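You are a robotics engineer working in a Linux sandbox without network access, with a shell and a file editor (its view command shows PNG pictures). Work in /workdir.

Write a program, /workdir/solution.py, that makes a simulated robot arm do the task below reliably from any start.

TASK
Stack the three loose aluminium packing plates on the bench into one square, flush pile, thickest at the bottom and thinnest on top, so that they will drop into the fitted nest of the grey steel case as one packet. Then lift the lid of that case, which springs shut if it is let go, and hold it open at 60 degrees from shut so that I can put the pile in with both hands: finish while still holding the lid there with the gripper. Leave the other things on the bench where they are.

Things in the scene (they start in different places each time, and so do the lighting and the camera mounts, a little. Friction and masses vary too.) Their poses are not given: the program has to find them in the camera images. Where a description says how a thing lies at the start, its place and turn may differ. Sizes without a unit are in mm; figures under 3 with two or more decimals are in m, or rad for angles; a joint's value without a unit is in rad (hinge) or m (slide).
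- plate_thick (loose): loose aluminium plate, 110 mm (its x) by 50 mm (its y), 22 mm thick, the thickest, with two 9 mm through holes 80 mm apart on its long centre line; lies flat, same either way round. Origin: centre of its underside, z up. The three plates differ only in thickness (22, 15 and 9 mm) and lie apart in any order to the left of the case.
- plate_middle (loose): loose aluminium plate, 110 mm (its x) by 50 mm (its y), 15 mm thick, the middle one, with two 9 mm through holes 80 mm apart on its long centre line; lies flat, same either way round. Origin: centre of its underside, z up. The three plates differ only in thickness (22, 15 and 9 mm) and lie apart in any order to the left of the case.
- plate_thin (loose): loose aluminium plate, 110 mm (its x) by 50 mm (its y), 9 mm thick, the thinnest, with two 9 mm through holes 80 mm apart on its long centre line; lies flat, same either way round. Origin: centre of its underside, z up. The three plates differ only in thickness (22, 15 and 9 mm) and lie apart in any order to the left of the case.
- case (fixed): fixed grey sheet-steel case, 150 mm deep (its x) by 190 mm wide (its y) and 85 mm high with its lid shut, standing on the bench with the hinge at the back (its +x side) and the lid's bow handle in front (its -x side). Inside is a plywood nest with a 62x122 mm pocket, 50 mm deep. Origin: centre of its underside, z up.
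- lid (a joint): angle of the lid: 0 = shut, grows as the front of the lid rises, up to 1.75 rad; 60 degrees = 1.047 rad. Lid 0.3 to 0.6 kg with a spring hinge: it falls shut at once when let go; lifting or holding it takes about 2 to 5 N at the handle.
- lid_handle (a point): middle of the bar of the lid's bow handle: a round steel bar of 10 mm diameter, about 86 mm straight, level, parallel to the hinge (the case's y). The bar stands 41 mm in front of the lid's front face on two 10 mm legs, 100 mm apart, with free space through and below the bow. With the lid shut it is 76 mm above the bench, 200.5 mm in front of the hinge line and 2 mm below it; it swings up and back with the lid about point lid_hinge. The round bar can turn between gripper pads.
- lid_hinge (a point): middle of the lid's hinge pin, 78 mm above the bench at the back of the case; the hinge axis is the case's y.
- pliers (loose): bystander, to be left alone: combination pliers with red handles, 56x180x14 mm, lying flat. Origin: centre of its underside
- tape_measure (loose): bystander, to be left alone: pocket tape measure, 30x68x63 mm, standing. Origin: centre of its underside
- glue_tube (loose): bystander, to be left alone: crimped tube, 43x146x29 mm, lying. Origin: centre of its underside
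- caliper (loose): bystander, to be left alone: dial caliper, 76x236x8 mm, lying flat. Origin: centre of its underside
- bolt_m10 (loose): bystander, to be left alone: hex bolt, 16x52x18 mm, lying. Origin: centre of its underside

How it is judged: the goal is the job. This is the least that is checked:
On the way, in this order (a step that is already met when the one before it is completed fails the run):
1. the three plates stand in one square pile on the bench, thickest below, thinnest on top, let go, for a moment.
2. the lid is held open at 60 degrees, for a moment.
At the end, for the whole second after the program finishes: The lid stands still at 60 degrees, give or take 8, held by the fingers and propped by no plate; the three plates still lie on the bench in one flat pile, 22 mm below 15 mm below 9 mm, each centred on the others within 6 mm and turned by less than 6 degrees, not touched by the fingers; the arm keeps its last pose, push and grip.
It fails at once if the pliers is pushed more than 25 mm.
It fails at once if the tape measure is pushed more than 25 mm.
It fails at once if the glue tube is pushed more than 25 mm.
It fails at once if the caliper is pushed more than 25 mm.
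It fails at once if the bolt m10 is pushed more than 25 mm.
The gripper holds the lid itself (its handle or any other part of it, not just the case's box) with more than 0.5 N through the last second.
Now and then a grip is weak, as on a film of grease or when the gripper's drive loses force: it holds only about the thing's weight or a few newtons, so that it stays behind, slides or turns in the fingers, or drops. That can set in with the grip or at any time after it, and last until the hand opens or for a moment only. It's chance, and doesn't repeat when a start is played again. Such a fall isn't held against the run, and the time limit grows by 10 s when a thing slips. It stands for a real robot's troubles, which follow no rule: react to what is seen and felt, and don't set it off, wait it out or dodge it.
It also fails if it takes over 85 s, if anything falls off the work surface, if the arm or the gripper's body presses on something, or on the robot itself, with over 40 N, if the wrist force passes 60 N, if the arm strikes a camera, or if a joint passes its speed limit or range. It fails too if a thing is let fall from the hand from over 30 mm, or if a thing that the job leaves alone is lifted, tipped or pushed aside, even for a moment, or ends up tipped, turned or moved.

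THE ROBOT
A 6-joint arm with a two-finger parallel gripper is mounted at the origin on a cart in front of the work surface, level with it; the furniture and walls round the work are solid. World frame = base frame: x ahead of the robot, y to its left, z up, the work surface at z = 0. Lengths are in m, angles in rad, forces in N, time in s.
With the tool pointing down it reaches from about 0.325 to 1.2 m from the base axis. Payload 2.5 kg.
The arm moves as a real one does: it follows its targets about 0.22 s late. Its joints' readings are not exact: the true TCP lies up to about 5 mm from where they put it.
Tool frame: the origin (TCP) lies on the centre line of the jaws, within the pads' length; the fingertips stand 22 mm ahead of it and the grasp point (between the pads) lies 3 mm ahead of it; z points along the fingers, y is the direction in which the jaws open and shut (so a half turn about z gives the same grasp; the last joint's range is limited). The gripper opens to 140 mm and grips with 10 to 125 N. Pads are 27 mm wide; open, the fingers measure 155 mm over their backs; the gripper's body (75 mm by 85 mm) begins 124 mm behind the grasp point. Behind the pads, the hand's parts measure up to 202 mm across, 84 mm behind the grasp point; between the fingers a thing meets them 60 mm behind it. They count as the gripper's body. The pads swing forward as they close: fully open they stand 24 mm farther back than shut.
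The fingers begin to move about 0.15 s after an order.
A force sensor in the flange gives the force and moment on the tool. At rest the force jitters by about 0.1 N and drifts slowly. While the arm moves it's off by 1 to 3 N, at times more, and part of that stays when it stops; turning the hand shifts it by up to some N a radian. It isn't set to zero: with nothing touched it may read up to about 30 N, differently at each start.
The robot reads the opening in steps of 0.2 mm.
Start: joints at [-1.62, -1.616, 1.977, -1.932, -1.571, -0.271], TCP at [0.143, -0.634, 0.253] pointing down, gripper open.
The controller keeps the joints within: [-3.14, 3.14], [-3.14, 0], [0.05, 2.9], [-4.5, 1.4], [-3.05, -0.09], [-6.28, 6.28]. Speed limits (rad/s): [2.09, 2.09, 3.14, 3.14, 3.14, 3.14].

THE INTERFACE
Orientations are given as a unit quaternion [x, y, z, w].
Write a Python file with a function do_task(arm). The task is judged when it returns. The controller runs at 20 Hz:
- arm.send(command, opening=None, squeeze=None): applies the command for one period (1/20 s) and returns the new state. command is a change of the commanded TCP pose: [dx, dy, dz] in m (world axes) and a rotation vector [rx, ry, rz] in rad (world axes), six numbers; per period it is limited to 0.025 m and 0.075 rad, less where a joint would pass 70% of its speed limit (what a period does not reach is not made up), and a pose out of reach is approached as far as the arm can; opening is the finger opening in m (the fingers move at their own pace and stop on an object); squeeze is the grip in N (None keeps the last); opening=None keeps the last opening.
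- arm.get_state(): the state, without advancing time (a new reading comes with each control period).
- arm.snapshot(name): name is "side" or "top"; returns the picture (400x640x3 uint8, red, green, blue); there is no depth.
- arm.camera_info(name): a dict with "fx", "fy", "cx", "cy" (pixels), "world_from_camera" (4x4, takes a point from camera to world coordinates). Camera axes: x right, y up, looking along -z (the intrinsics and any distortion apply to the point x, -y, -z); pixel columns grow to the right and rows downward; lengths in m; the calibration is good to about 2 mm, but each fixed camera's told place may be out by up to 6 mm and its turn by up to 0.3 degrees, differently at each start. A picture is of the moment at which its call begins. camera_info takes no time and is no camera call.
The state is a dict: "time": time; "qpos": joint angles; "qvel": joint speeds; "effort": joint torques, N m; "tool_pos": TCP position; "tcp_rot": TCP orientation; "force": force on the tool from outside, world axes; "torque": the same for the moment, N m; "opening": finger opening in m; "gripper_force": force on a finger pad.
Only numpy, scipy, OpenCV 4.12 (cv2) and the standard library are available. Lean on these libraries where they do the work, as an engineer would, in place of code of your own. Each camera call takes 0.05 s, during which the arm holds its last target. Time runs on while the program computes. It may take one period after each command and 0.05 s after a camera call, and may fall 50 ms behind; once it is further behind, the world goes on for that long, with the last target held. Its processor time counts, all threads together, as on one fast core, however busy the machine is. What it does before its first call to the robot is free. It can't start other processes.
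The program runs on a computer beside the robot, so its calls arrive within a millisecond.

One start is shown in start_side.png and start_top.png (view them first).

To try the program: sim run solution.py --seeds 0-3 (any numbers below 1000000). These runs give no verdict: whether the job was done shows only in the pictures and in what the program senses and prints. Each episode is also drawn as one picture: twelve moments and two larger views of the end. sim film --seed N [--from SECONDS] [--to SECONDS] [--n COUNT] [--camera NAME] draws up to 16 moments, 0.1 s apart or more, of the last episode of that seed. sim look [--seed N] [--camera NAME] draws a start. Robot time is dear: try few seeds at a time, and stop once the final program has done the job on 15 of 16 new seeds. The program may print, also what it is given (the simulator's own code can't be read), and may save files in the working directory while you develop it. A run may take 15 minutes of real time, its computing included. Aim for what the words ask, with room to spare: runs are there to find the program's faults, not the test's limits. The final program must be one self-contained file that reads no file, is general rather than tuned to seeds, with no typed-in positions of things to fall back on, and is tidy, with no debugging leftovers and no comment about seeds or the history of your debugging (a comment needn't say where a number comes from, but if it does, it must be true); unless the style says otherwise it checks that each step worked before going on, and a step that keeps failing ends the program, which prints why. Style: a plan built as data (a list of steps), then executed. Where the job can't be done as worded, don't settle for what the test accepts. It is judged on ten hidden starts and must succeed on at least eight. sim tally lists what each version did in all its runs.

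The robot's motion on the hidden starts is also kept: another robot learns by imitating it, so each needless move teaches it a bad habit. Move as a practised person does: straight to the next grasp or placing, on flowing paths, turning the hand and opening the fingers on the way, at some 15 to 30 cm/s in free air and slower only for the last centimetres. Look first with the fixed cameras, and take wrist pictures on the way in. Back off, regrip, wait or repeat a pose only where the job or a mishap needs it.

View /workdir/start_side.png

View /workdir/start_top.png

```bash
cd /workdir; ls -la; sim --help; sim run --help; sim look --help; sim film --help; nproc; python3 -c "import scipy,cv2,numpy;print(scipy.__version__,cv2.__version__,numpy.__version__)"
```

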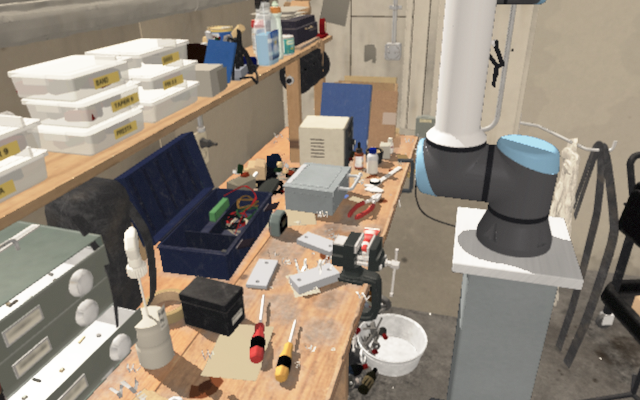

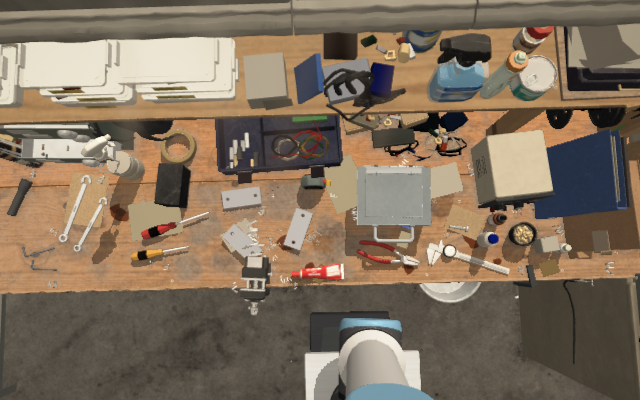

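```text
total 716
drwxr-xr-x  3 agent agent   4096 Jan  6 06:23 .
drwxr-xr-x 23 root  root    4096 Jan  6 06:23 ..
drwxr-xr-x  2 agent agent   4096 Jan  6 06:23 pics
-rw-r--r--  1 agent agent 366064 Jan  1  1970 start_side.png
-rw-r--r--  1 agent agent 349361 Jan  1  1970 start_top.png
usage: sim [-h] {run,look,film,tally} ...

positional arguments:
  {run,look,film,tally}

options:
  -h, --help            show this help message and exit
usage: sim run [-h] [--seeds SEEDS] [--film] program

positional arguments:
  program

options:
  -h, --help     show this help message and exit
  --seeds SEEDS
  --film
usage: sim look [-h] [--seed SEED] [--camera CAMERA]

options:
  -h, --help       show this help message and exit
  --seed SEED
  --camera CAMERA
usage: sim film [-h] [--seed SEED] [--from START] [--to STOP] [--n N]
                [--camera CAMERA]

options:
  -h, --help       show this help message and exit
  --seed SEED
  --from START
  --to STOP
  --n N
  --camera CAMERA
4
1.16.1 4.12.0 2.3.5
```

```bash
cd /workdir; mkdir -p data; cat > probe.py <<'E'
import numpy as np, cv2, pickle, time,os
def do_task(arm):
    d={}
    for n in ('top','side'):
        d[n]=[arm.snapshot(n) for _ in range(3)]; d[n+'_i']=arm.camera_info(n)
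    d['s']=arm.get_state()
    k=len(os.listdir('data'))
    pickle.dump(d,open('data/%d.pkl'%int(time.time()*1000),'wb'))
    print(d['top_i'],d['side_i'],d['s'])
E
time sim run probe.py --seeds 0-3; ls data pics; sim tally
```

```text
seed 0: ran (1.6 s)
  peaks (forces smoothed over 0.04 s; joint_speed as a share of its limit): {'wrist_N': 0.04, 'joint_speed': 0.0}
  printed:
    {'fx': 484.98622973258097, 'fy': 484.98622973258097, 'cx': 323.29669119552295, 'cy': 207.68045978217722, 'world_from_camera': array([[ 0.00267553,  0.99635853, -0.08522048,  0.43234429],
           [-0.99999503,  0.00280817,  0.00143659,  0.10435186],
           [ 0.00167067,  0.08521622,  0.99636108,  1.3855301 ],
           [ 0.        ,  0.        ,  0.        ,  1.        ]])} {'fx': 487.12124293760354, 'fy': 487.12124293760354, 'cx': 319.11992513011904, 'cy': 202.0467339280045, 'world_from_camera': array([[-0.95884675,  0.1155295 , -0.25935659,  0.16934556],
           [-0.28362811, -0.43145159,  0.85639046,  1.24860398],
           [-0.01296145,  0.89470803,  0.44646337,  0.68642956],
           [ 0.        ,  0.        ,  0.        ,  1.        ]])} {'time': 0.3, 'qpos': array([-1.6200042 , -1.61629878,  1.97739799, -1.93189761, -1.57079742,
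           -0.27099777]), 'qvel': array([-4.41504983e-04,  1.16785388e-05,  1.01655382e-03, -1.06360700e-04,
            2.46039578e-04, -7.04214050e-04]), 'effort': array([-1.60459468e-02, -4.03812859e+01, -4.47165211e+01, -4.21697734e+00,
            1.76258118e-02, -5.14991878e-03]), 'tool_pos': array([ 0.1429829 , -0.63409357,  0.25321388]), 'tcp_rot': array([ 7.81017295e-01, -6.24509395e-01,  1.65523957e-07,  1.16077746e-06]), 'force': array([  4.31521576,   8.27920778, -13.94466901]), 'torque': array([ 0.30185578, -0.02143394,  0.08280226]), 'gripper_force': 0.0, 'opening': 0.14006}
seed 1: ran (1.6 s)
  peaks (forces smoothed over 0.04 s; joint_speed as a share of its limit): {'wrist_N': 0.04, 'joint_speed': 0.0}
  printed:
    {'fx': 484.98622973258097, 'fy': 484.98622973258097, 'cx': 323.29669119552295, 'cy': 207.68045978217722, 'world_from_camera': array([[-0.01928664,  0.99797172, -0.06066691,  0.43212053],
           [-0.9997995 , -0.01892404,  0.00654589,  0.09366126],
           [ 0.00538455,  0.06078099,  0.9981366 ,  1.38104635],
           [ 0.        ,  0.        ,  0.        ,  1.        ]])} {'fx': 487.12124293760354, 'fy': 487.12124293760354, 'cx': 319.11992513011904, 'cy': 202.0467339280045, 'world_from_camera': array([[-0.96347999,  0.11795017, -0.24040398,  0.18692786],
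           [-0.26768765, -0.44786175,  0.85309037,  1.25359558],
           [-0.0070456 ,  0.88628867,  0.46307964,  0.70963212],
           [ 0.        ,  0.        ,  0.        ,  1.        ]])} {'time': 0.3, 'qpos': array([-1.61999971, -1.61630276,  1.97739921, -1.93190058, -1.57080236,
           -0.27099992]), 'qvel': array([-0.00031129,  0.00039516,  0.00044991, -0.00047325,  0.0005255 ,
            0.00031596]), 'effort': array([-2.54603871e-02, -4.03614973e+01, -4.46908412e+01, -4.29899940e+00,
           -2.88217555e-02, -1.62574998e-02]), 'tool_pos': array([ 0.14298408, -0.63409291,  0.25321593]), 'tcp_rot': array([ 7.81019368e-01, -6.24506802e-01, -1.61081954e-07,  4.92790961e-06]), 'force': array([ 0.97070962, -8.2547992 , -3.5852166 ]), 'torque': array([ 0.00199427, -0.00948851,  0.02395484]), 'gripper_force': 0.0, 'opening': 0.14006}
seed 2: ran (1.6 s)
  peaks (forces smoothed over 0.04 s; joint_speed as a share of its limit): {'wrist_N': 0.04, 'joint_speed': 0.0}
  printed:
    {'fx': 484.98622973258097, 'fy': 484.98622973258097, 'cx': 323.29669119552295, 'cy': 207.68045978217722, 'world_from_camera': array([[-0.02937326,  0.99617039, -0.08235142,  0.41839245],
           [-0.99955446, -0.02970984, -0.00286445,  0.0861367 ],
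           [-0.00530013,  0.08223059,  0.99659924,  1.40991532],
           [ 0.        ,  0.        ,  0.        ,  1.        ]])} {'fx': 487.12124293760354, 'fy': 487.12124293760354, 'cx': 319.11992513011904, 'cy': 202.0467339280045, 'world_from_camera': array([[-0.95807392,  0.11146122, -0.2639522 ,  0.19200693],
           [-0.2855794 , -0.44611085,  0.84819191,  1.24854293],
           [-0.02321144,  0.88800986,  0.4592382 ,  0.7047192 ],
           [ 0.        ,  0.        ,  0.        ,  1.        ]])} {'time': 0.3, 'qpos': array([-1.62000036, -1.61629852,  1.97739765, -1.93190069, -1.57079923,
           -0.27100157]), 'qvel': array([-1.75015867e-05,  4.21871519e-05,  3.26232761e-04, -5.56216585e-04,
            9.44738368e-05,  6.01460386e-04]), 'effort': array([-3.93316260e-02, -4.04101730e+01, -4.47227511e+01, -4.30433832e+00,
           -6.23893684e-03, -1.31569525e-02]), 'tool_pos': array([ 0.14298466, -0.63409424,  0.25321431]), 'tcp_rot': array([ 7.81019682e-01, -6.24506411e-01,  3.54561617e-07,  2.97178330e-06]), 'force': array([ -0.19921749,  -3.11249506, -11.92363814]), 'torque': array([ 0.04350897, -0.18424999,  0.03642338]), 'gripper_force': 0.0, 'opening': 0.14006}
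seed 3: ran (1.6 s)
  peaks (forces smoothed over 0.04 s; joint_speed as a share of its limit): {'wrist_N': 0.04, 'joint_speed': 0.0}
  printed:
    {'fx': 484.98622973258097, 'fy': 484.98622973258097, 'cx': 323.29669119552295, 'cy': 207.68045978217722, 'world_from_camera': array([[-0.01249901,  0.99758079, -0.0683838 ,  0.43364276],
           [-0.99991605, -0.0127033 , -0.00255334,  0.08571058],
           [-0.00341586,  0.06834614,  0.99765582,  1.40483223],
           [ 0.        ,  0.        ,  0.        ,  1.        ]])} {'fx': 487.12124293760354, 'fy': 487.12124293760354, 'cx': 319.11992513011904, 'cy': 202.0467339280045, 'world_from_camera': array([[-0.94811828,  0.16788563, -0.26997435,  0.16895955],
           [-0.31692296, -0.43198631,  0.84436228,  1.2460862 ],
           [ 0.02513107,  0.88611638,  0.46278092,  0.70141571],
           [ 0.        ,  0.        ,  0.        ,  1.        ]])} {'time': 0.3, 'qpos': array([-1.61999639, -1.61629911,  1.97739715, -1.9319005 , -1.57079589,
           -0.27099886]), 'qvel': array([ 5.07843928e-05,  4.60437618e-04,  6.79515877e-04, -2.77044113e-04,
            2.66290605e-04, -6.55217577e-04]), 'effort': array([-3.65950443e-04, -4.04023532e+01, -4.47006363e+01, -4.25796278e+00,
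           -4.02836044e-03, -1.06127208e-02]), 'tool_pos': array([ 0.1429883 , -0.63409389,  0.25321498]), 'tcp_rot': array([ 7.81020074e-01, -6.24505920e-01,  1.97492728e-06,  2.35943078e-06]), 'force': array([3.92644867, 0.17761052, 0.56325322]), 'torque': array([-0.0105566 , -0.05278658,  0.02991793]), 'gripper_force': 0.0, 'opening': 0.14006}
4 run
data:
1799216659540.pkl
1799216660104.pkl
1799216660647.pkl
1799216664444.pkl

pics:
version 1, probe.py: 4 runs, on seeds 0-3; peak wrist force 0 N, highest fall 0 mm, largest shift of a thing to be left alone 1 mm
The program as it stands hasn't run.

real	0m18.931s
user	0m0.038s
sys	0m0.008s
```

```bash
cd /workdir; sed -i '/print/d' probe.py; sim run probe.py --seeds 4-15 | grep -c ran; cat > lib.py <<'E'
import pickle,glob,numpy as np,cv2
D=[pickle.load(open(f,'rb')) for f in sorted(glob.glob('data/*.pkl'))]
def proj(ci,P):
    T=np.array(ci['world_from_camera']);p=(np.asarray(P)-T[:3,3])@T[:3,:3]
    return np.stack([ci['cx']+ci['fx']*p[...,0]/-p[...,2],ci['cy']+ci['fy']*p[...,1]/p[...,2]],-1)
def ortho(d,cam,z,x0=.35,x1=.95,y0=-.25,y1=.65,s=.001):
    X,Y=np.meshgrid(np.arange(x1,x0,-s),np.arange(y1,y0,-s),indexing='ij')
    uv=proj(d[cam+'_i'],np.stack([X,Y,X*0+z],-1)).astype('f4')
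    im=np.mean(d[cam],0).astype('u1')
    return cv2.remap(im,uv[...,0],uv[...,1],cv2.INTER_CUBIC)[...,::-1]
E
python3 -c "
from lib import *
print(len(D)); d=D[0]; print(np.std(np.array(d['top'],float),0).mean())
for k in range(4):
  o=[ortho(d,'top',0.01) for d in D[4*k:4*k+4]]
  cv2.imwrite('o%d.png'%k,np.vstack([np.hstack(o[:2]),np.hstack(o[2:])]))
o=[cv2.resize(d['side'][0][140:320,210:430,::-1],None,fx=4,fy=4,interpolation=cv2.INTER_CUBIC) for d in D[:4]]
cv2.imwrite('s.png',np.vstack([np.hstack(o[:2]),np.hstack(o[2:])]))
"
```

View /workdir/o0.png

View /workdir/s.png

```text
12
16
0.2947800020358719
```

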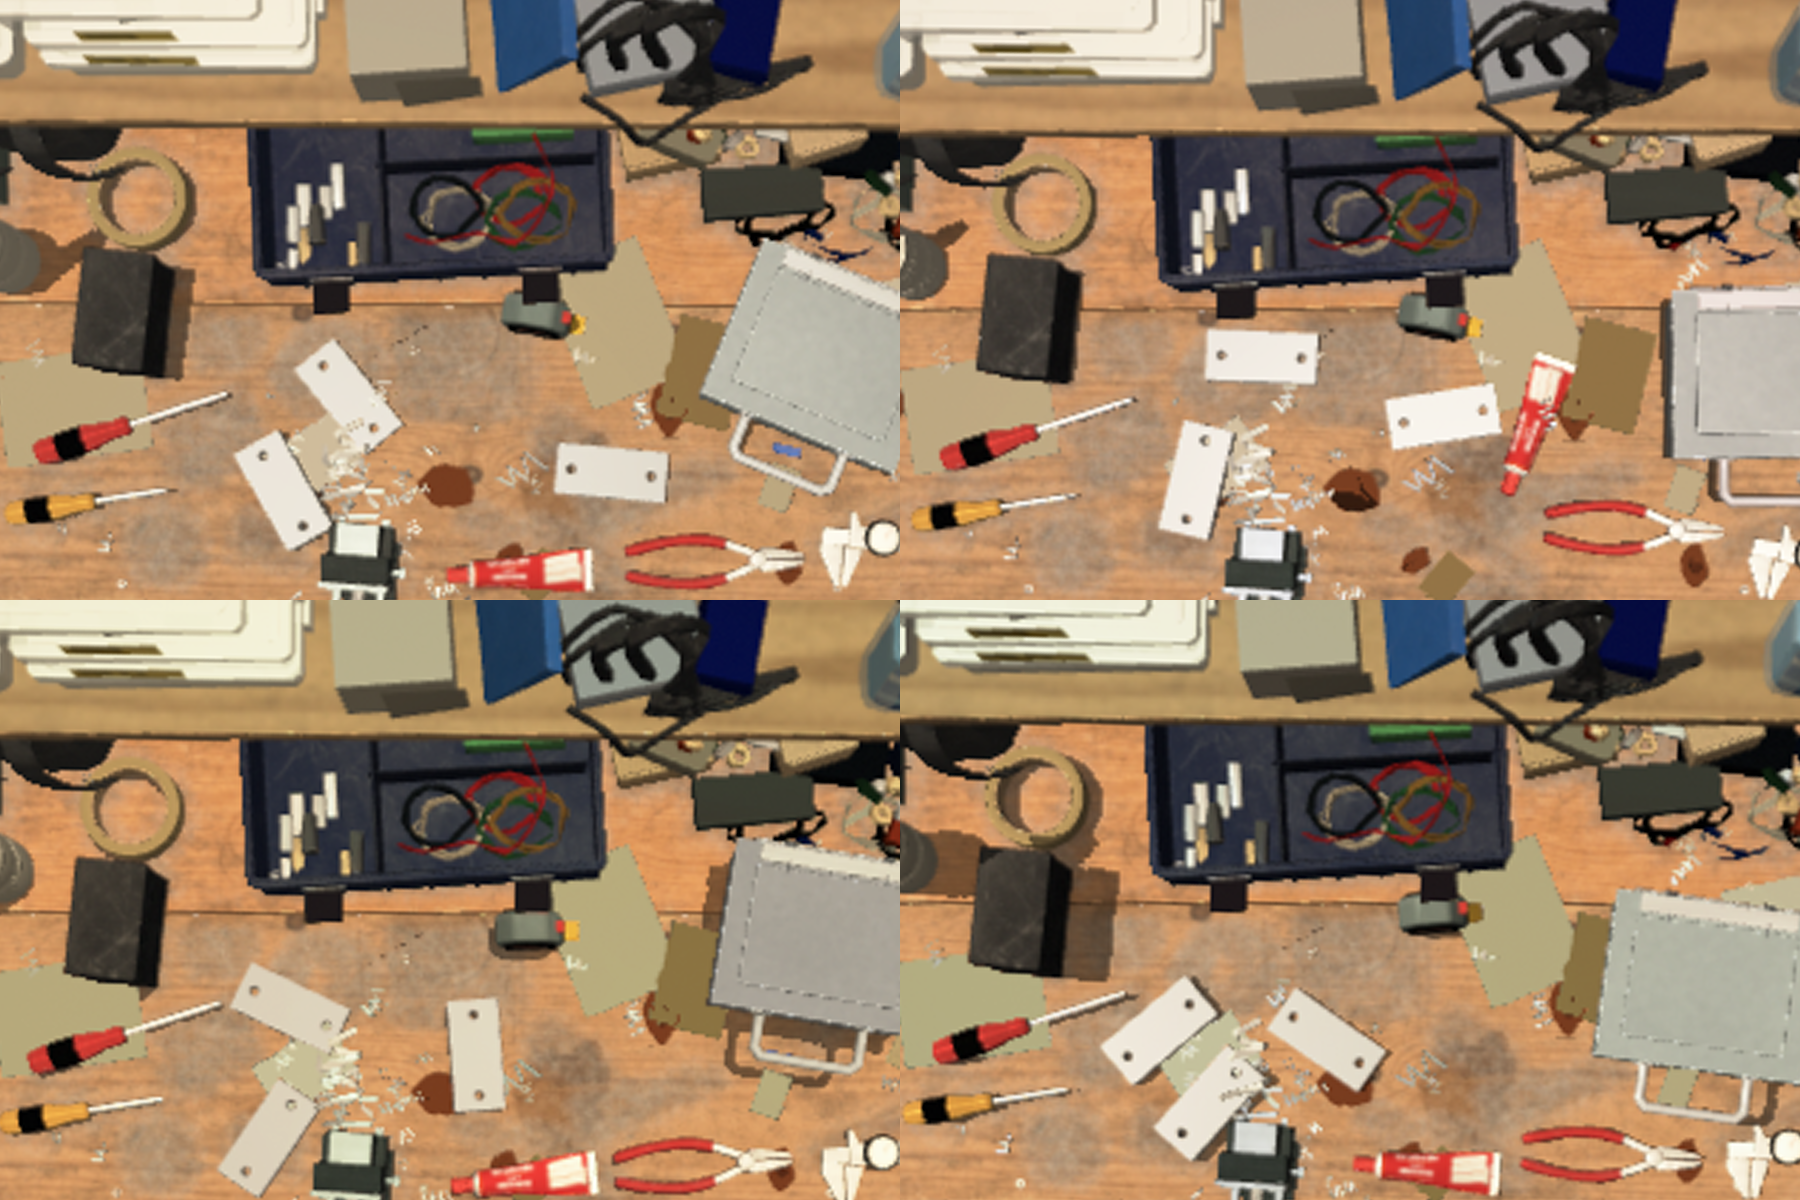

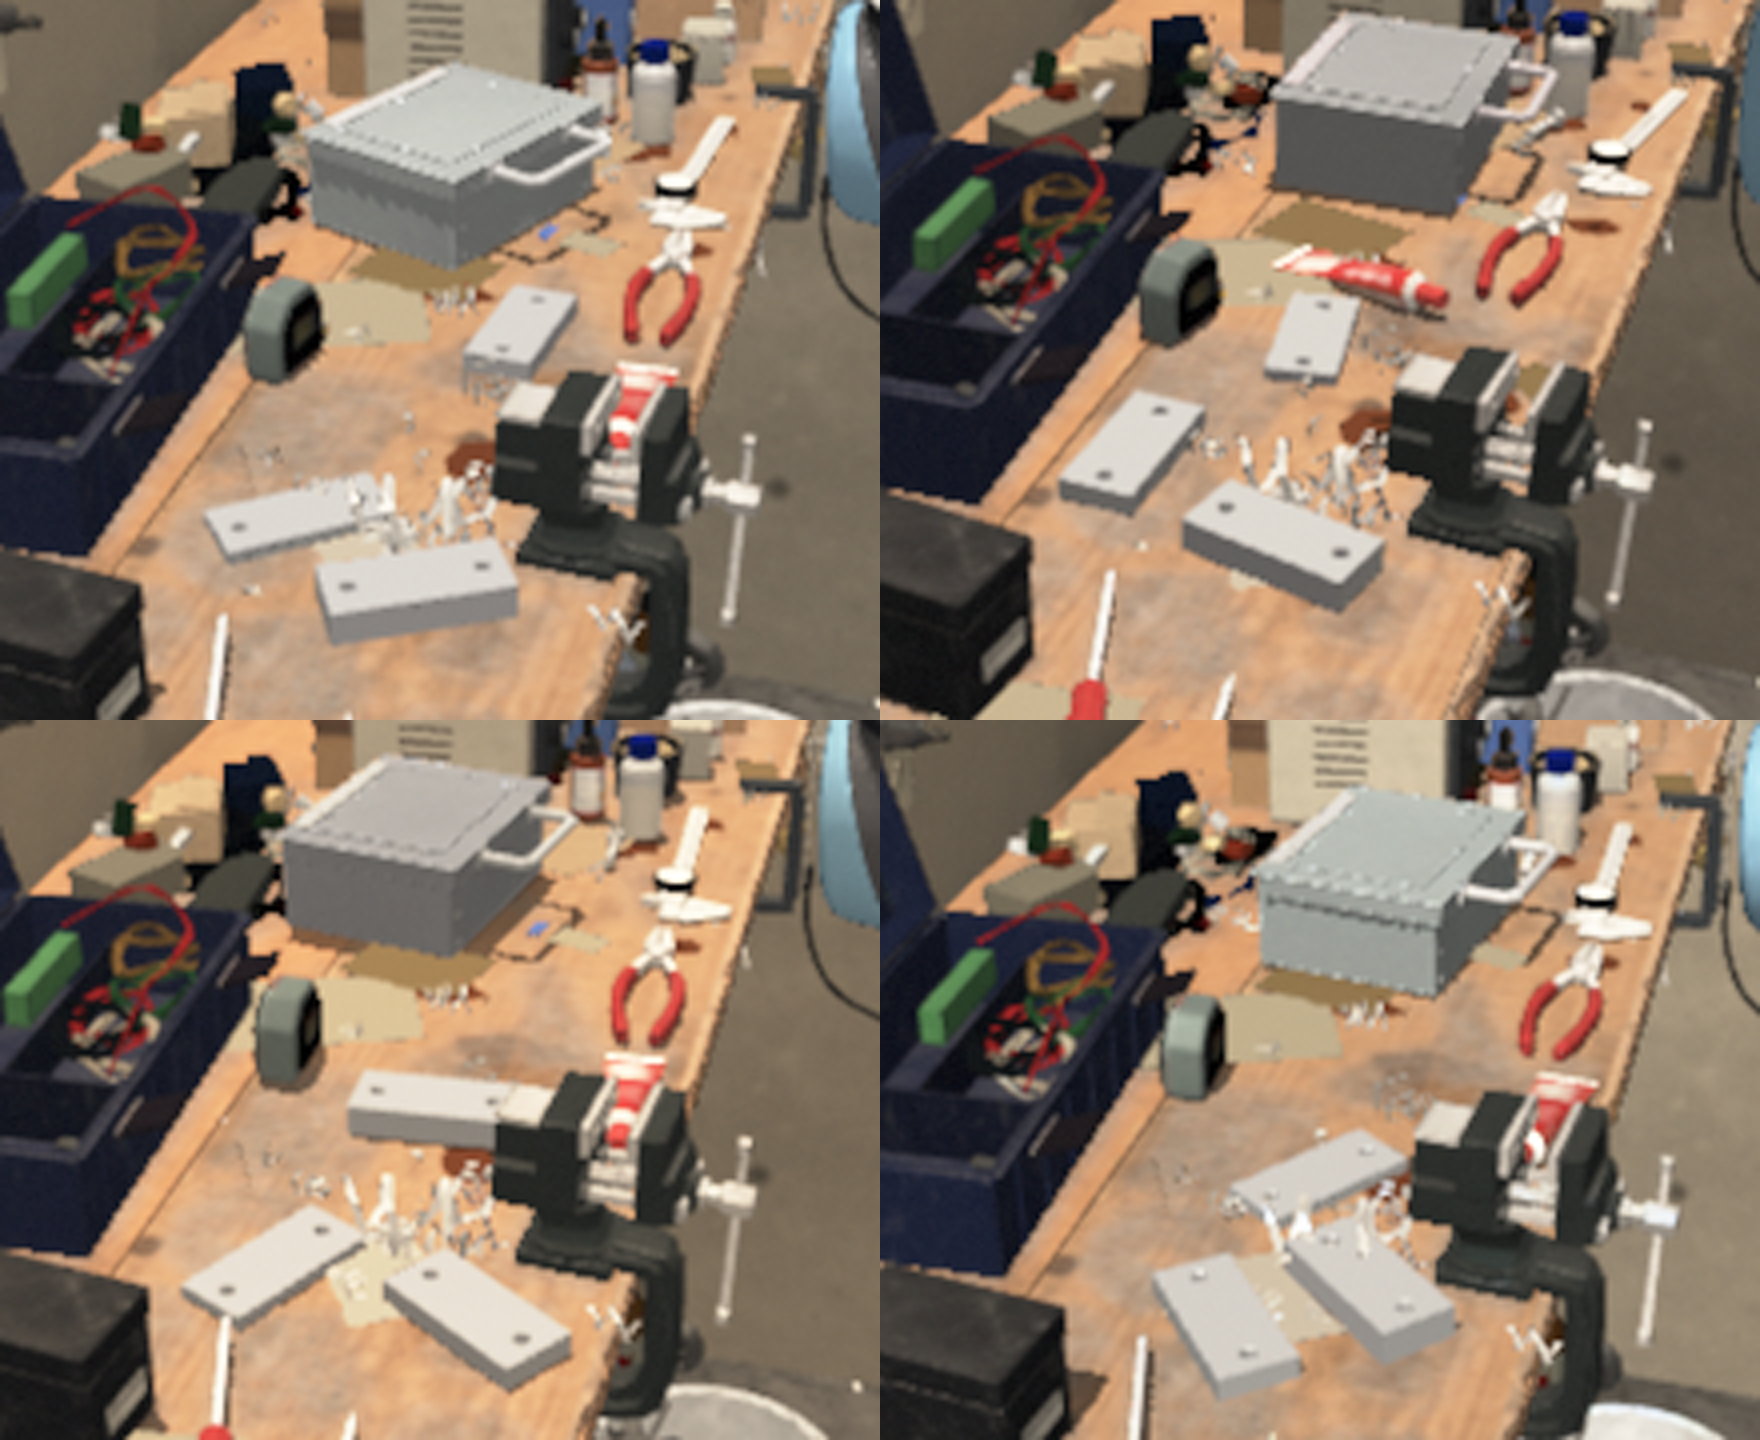

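```bash
cd /workdir; python3 -c "
from lib import *
o=[ortho(d,'top',0.01,.3,.85,-.35,.6,.0015) for d in D[4:]]
cv2.imwrite('o1.png',np.vstack([np.hstack(o[i:i+3]) for i in range(0,12,3)]))
o=[cv2.resize(d['side'][0][140:320,210:430,::-1],None,fx=2.2,fy=2.2,interpolation=cv2.INTER_CUBIC) for d in D[4:]]
cv2.imwrite('s.png',np.vstack([np.hstack(o[i:i+4]) for i in range(0,12,4)]))
"; ls pics; sim look --seed 0 --camera foo
```

View /workdir/o1.png

View /workdir/s.png

```text
refused: cameras: side, top
```

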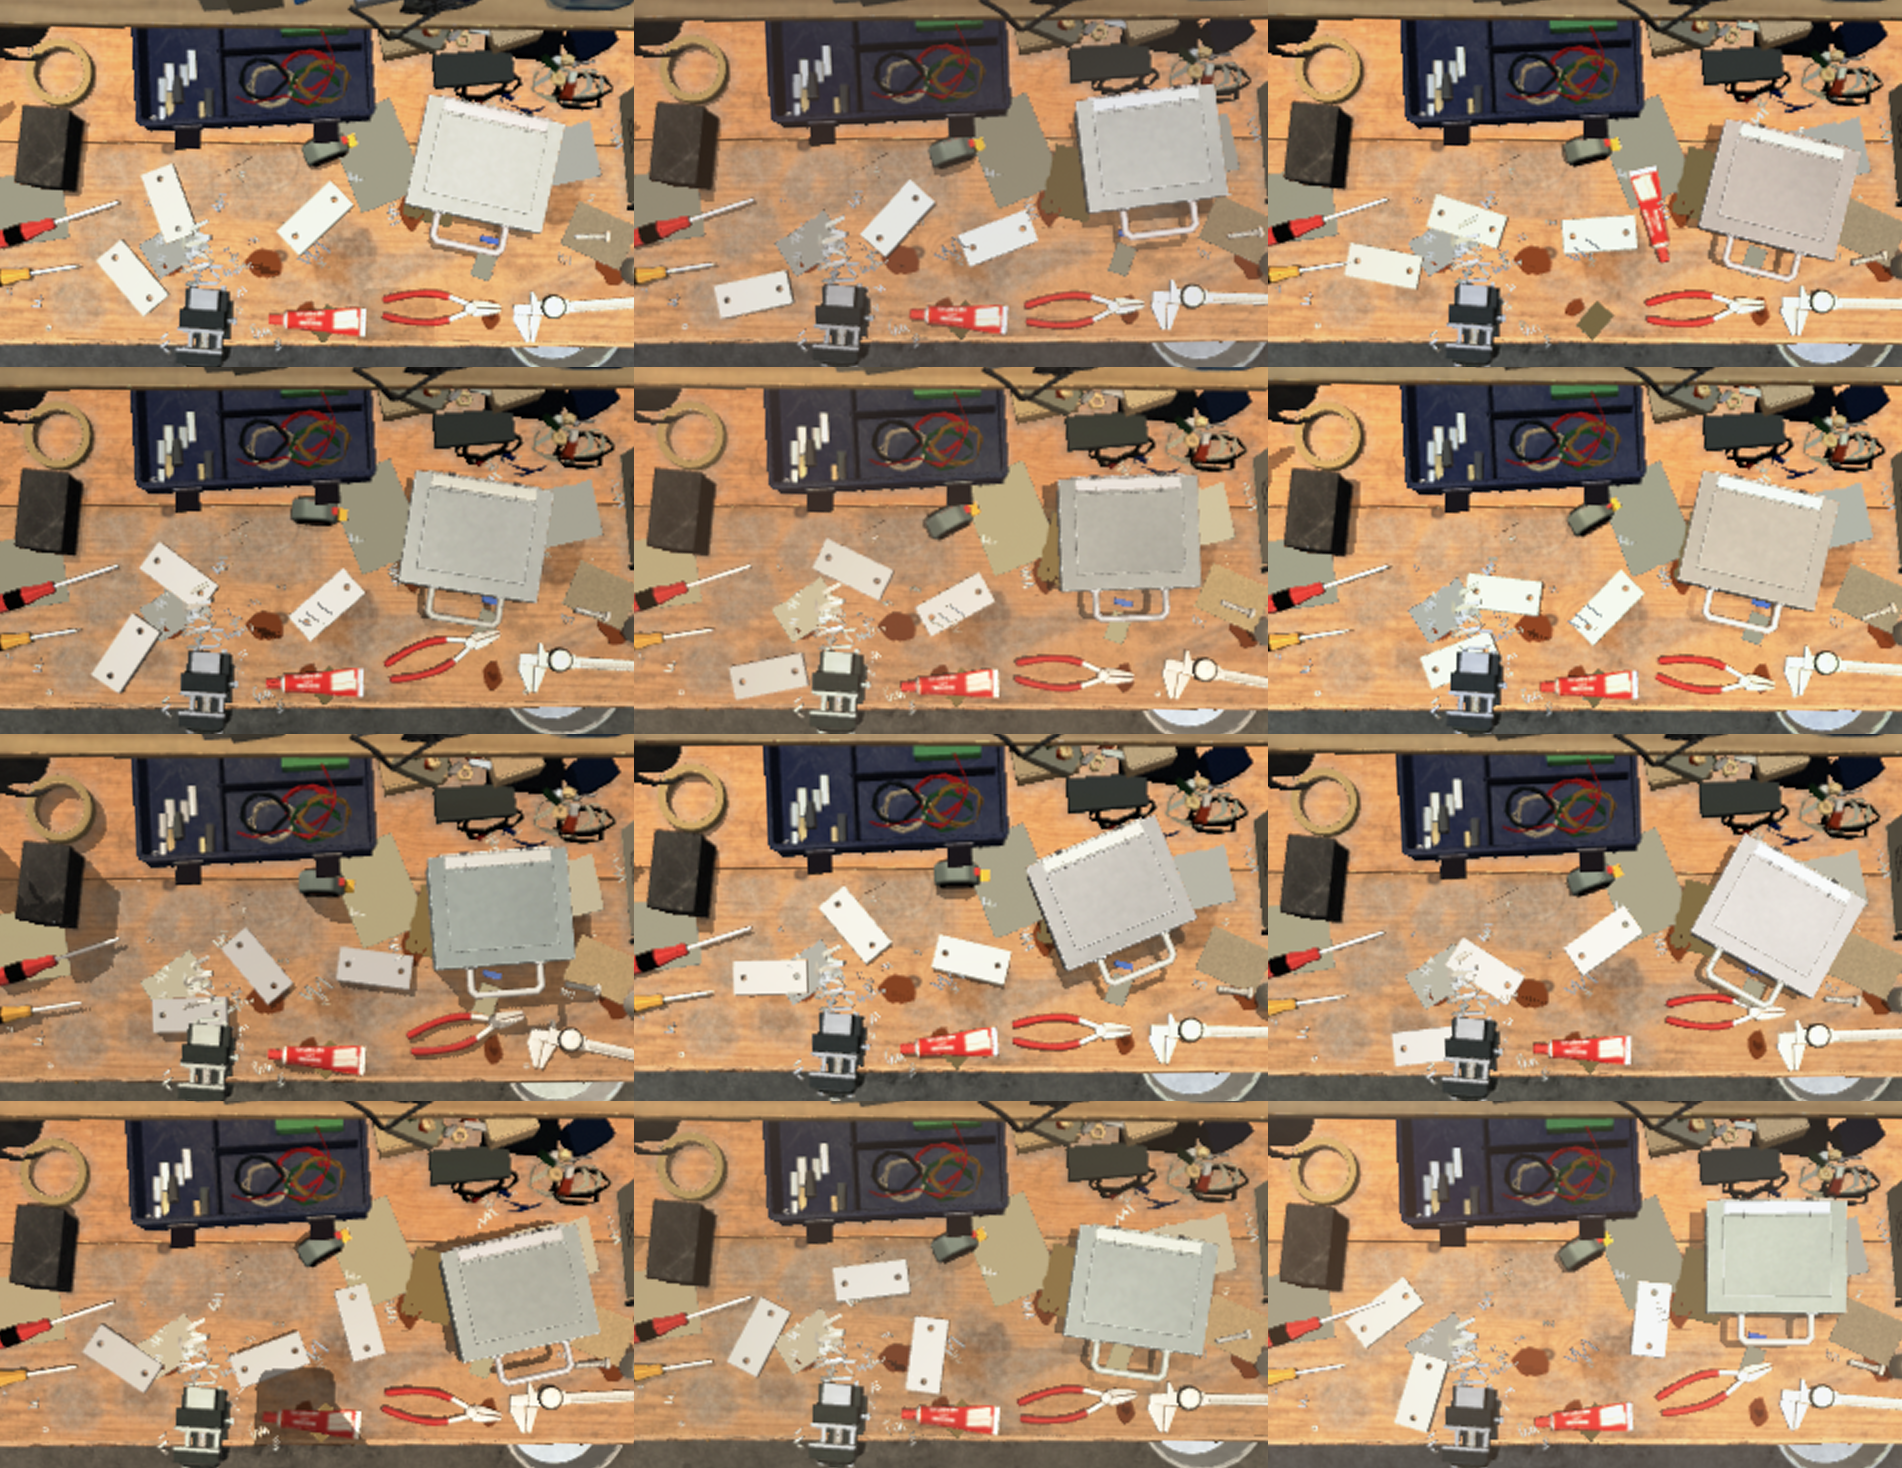

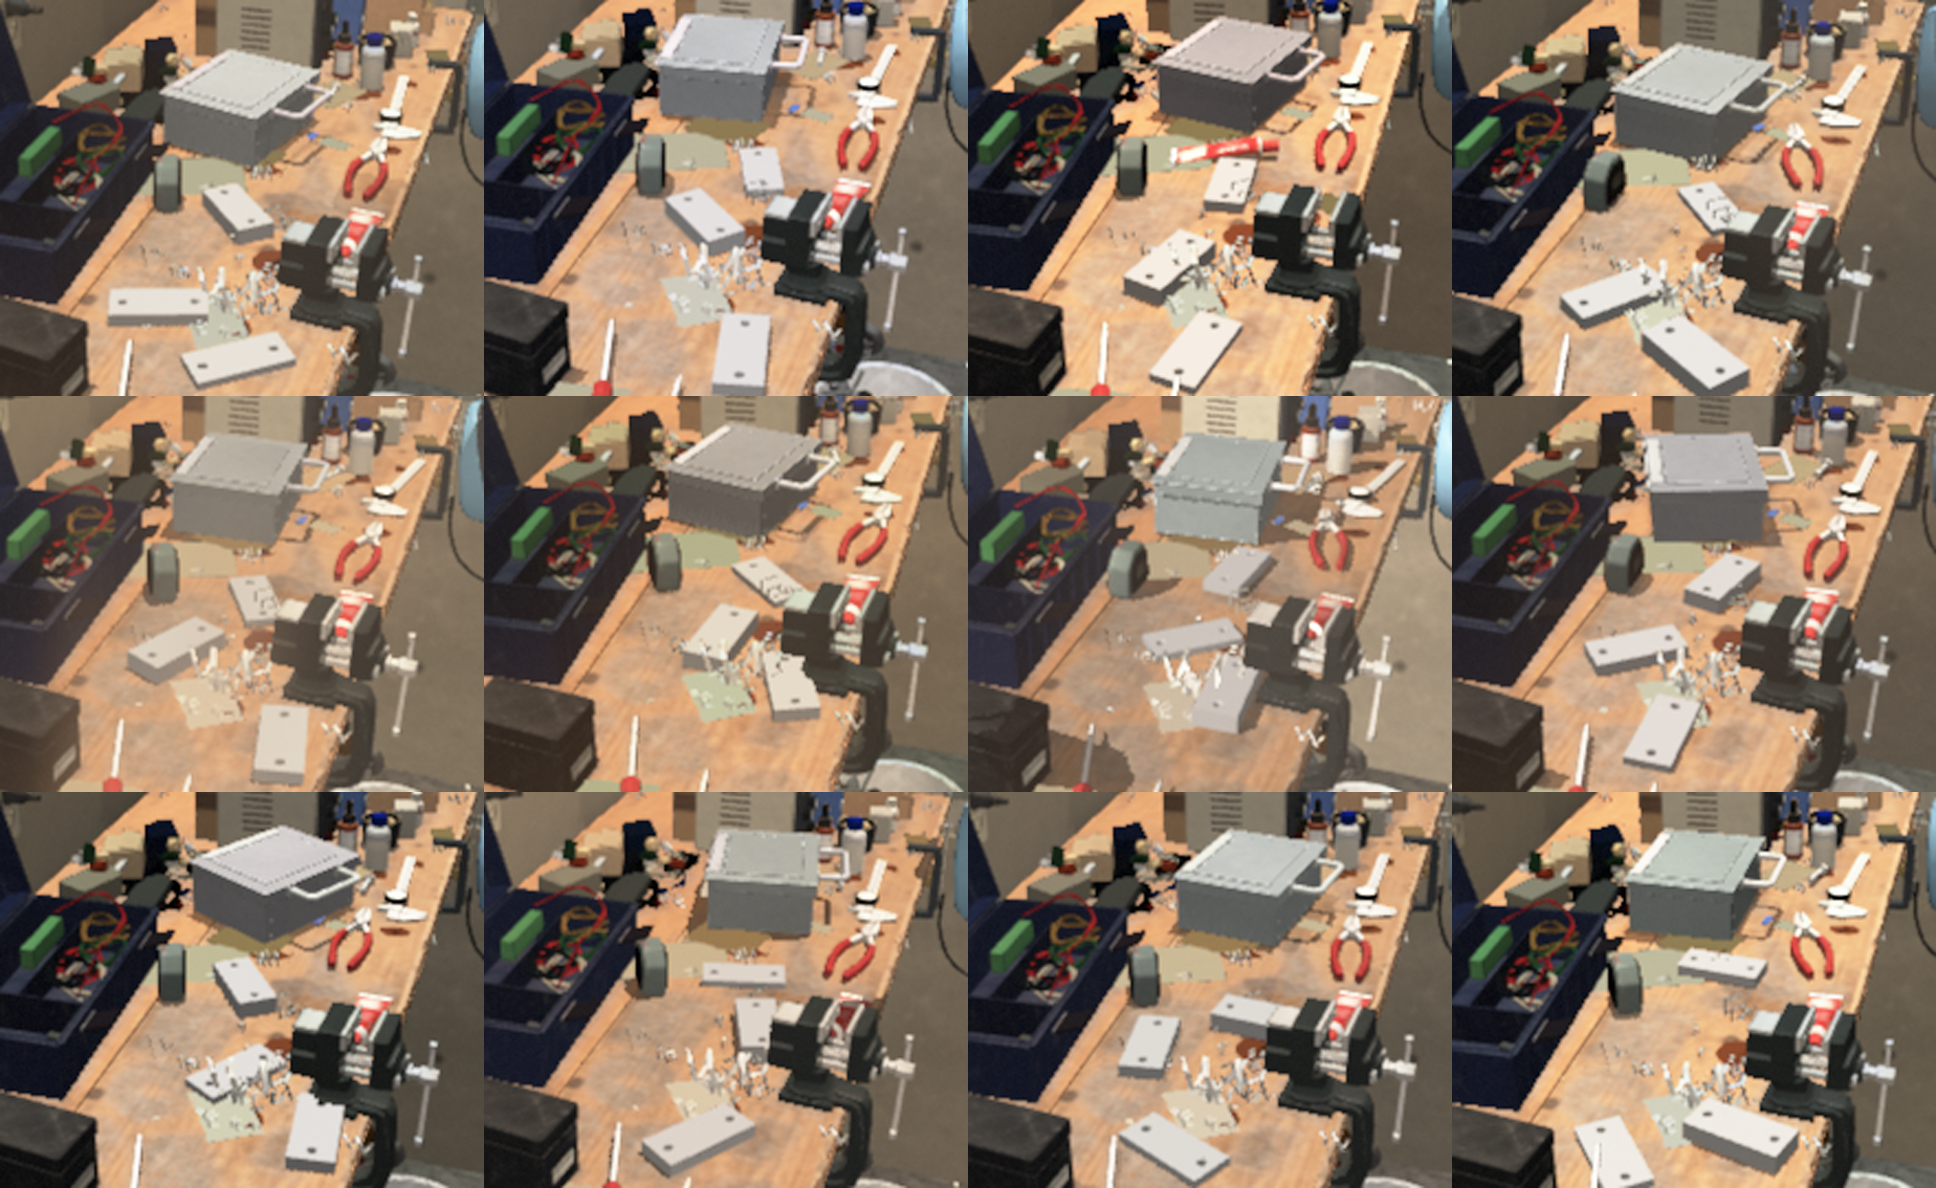

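```bash
cd /workdir; cat > kin.py <<'E'
import numpy as np
def fk(q,all=False):
    d=[.1807,0,0,.17415,.11985,.11655];a=[0,-.6127,-.57155,0,0,0];al=[np.pi/2,0,0,np.pi/2,-np.pi/2,0]
    T=np.diag([-1.,-1,1,1]);o=[]
    for i in range(6):
        c,s,ca,sa=np.cos(q[i]),np.sin(q[i]),np.cos(al[i]),np.sin(al[i])
        T=T@np.array([[c,-s*ca,s*sa,a[i]*c],[s,c*ca,-c*sa,a[i]*s],[0,sa,ca,d[i]],[0,0,0,1]]);o.append(T)
    return o if all else T
E
python3 -c "
from lib import *
from kin import *
from scipy.spatial.transform import Rotation as R
np.set_printoptions(precision=4,suppress=True)
s=D[0]['s'];print(fk(s['qpos']),s['tool_pos'],R.from_quat(s['tcp_rot']).as_matrix())
d=D[9]
a=cv2.resize(d['top'][0][150:300,200:460,::-1],None,fx=6,fy=6,interpolation=0)
b=cv2.resize(d['side'][0][160:310,200:460,::-1],None,fx=6,fy=6,interpolation=0)
cv2.imwrite('s.png',np.vstack([a,b]))
d=D[0]
o=[]
for z in (.3,.35,.4,.45): o.append(np.hstack([ortho(d,c,z,.6,.95,-.2,.7) for c in ('top','side')]))
cv2.imwrite('o1.png',np.vstack(o))
"
```

View /workdir/s.png

View /workdir/o1.png

```text
[[-0.9755 -0.22   -0.      0.1431]
 [-0.22    0.9755 -0.     -0.6345]
 [ 0.     -0.     -1.      0.4743]
 [ 0.      0.      0.      1.    ]] [ 0.143  -0.6341  0.2532] [[ 0.22   -0.9755 -0.    ]
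 [-0.9755 -0.22   -0.    ]
 [ 0.      0.     -1.    ]]
```

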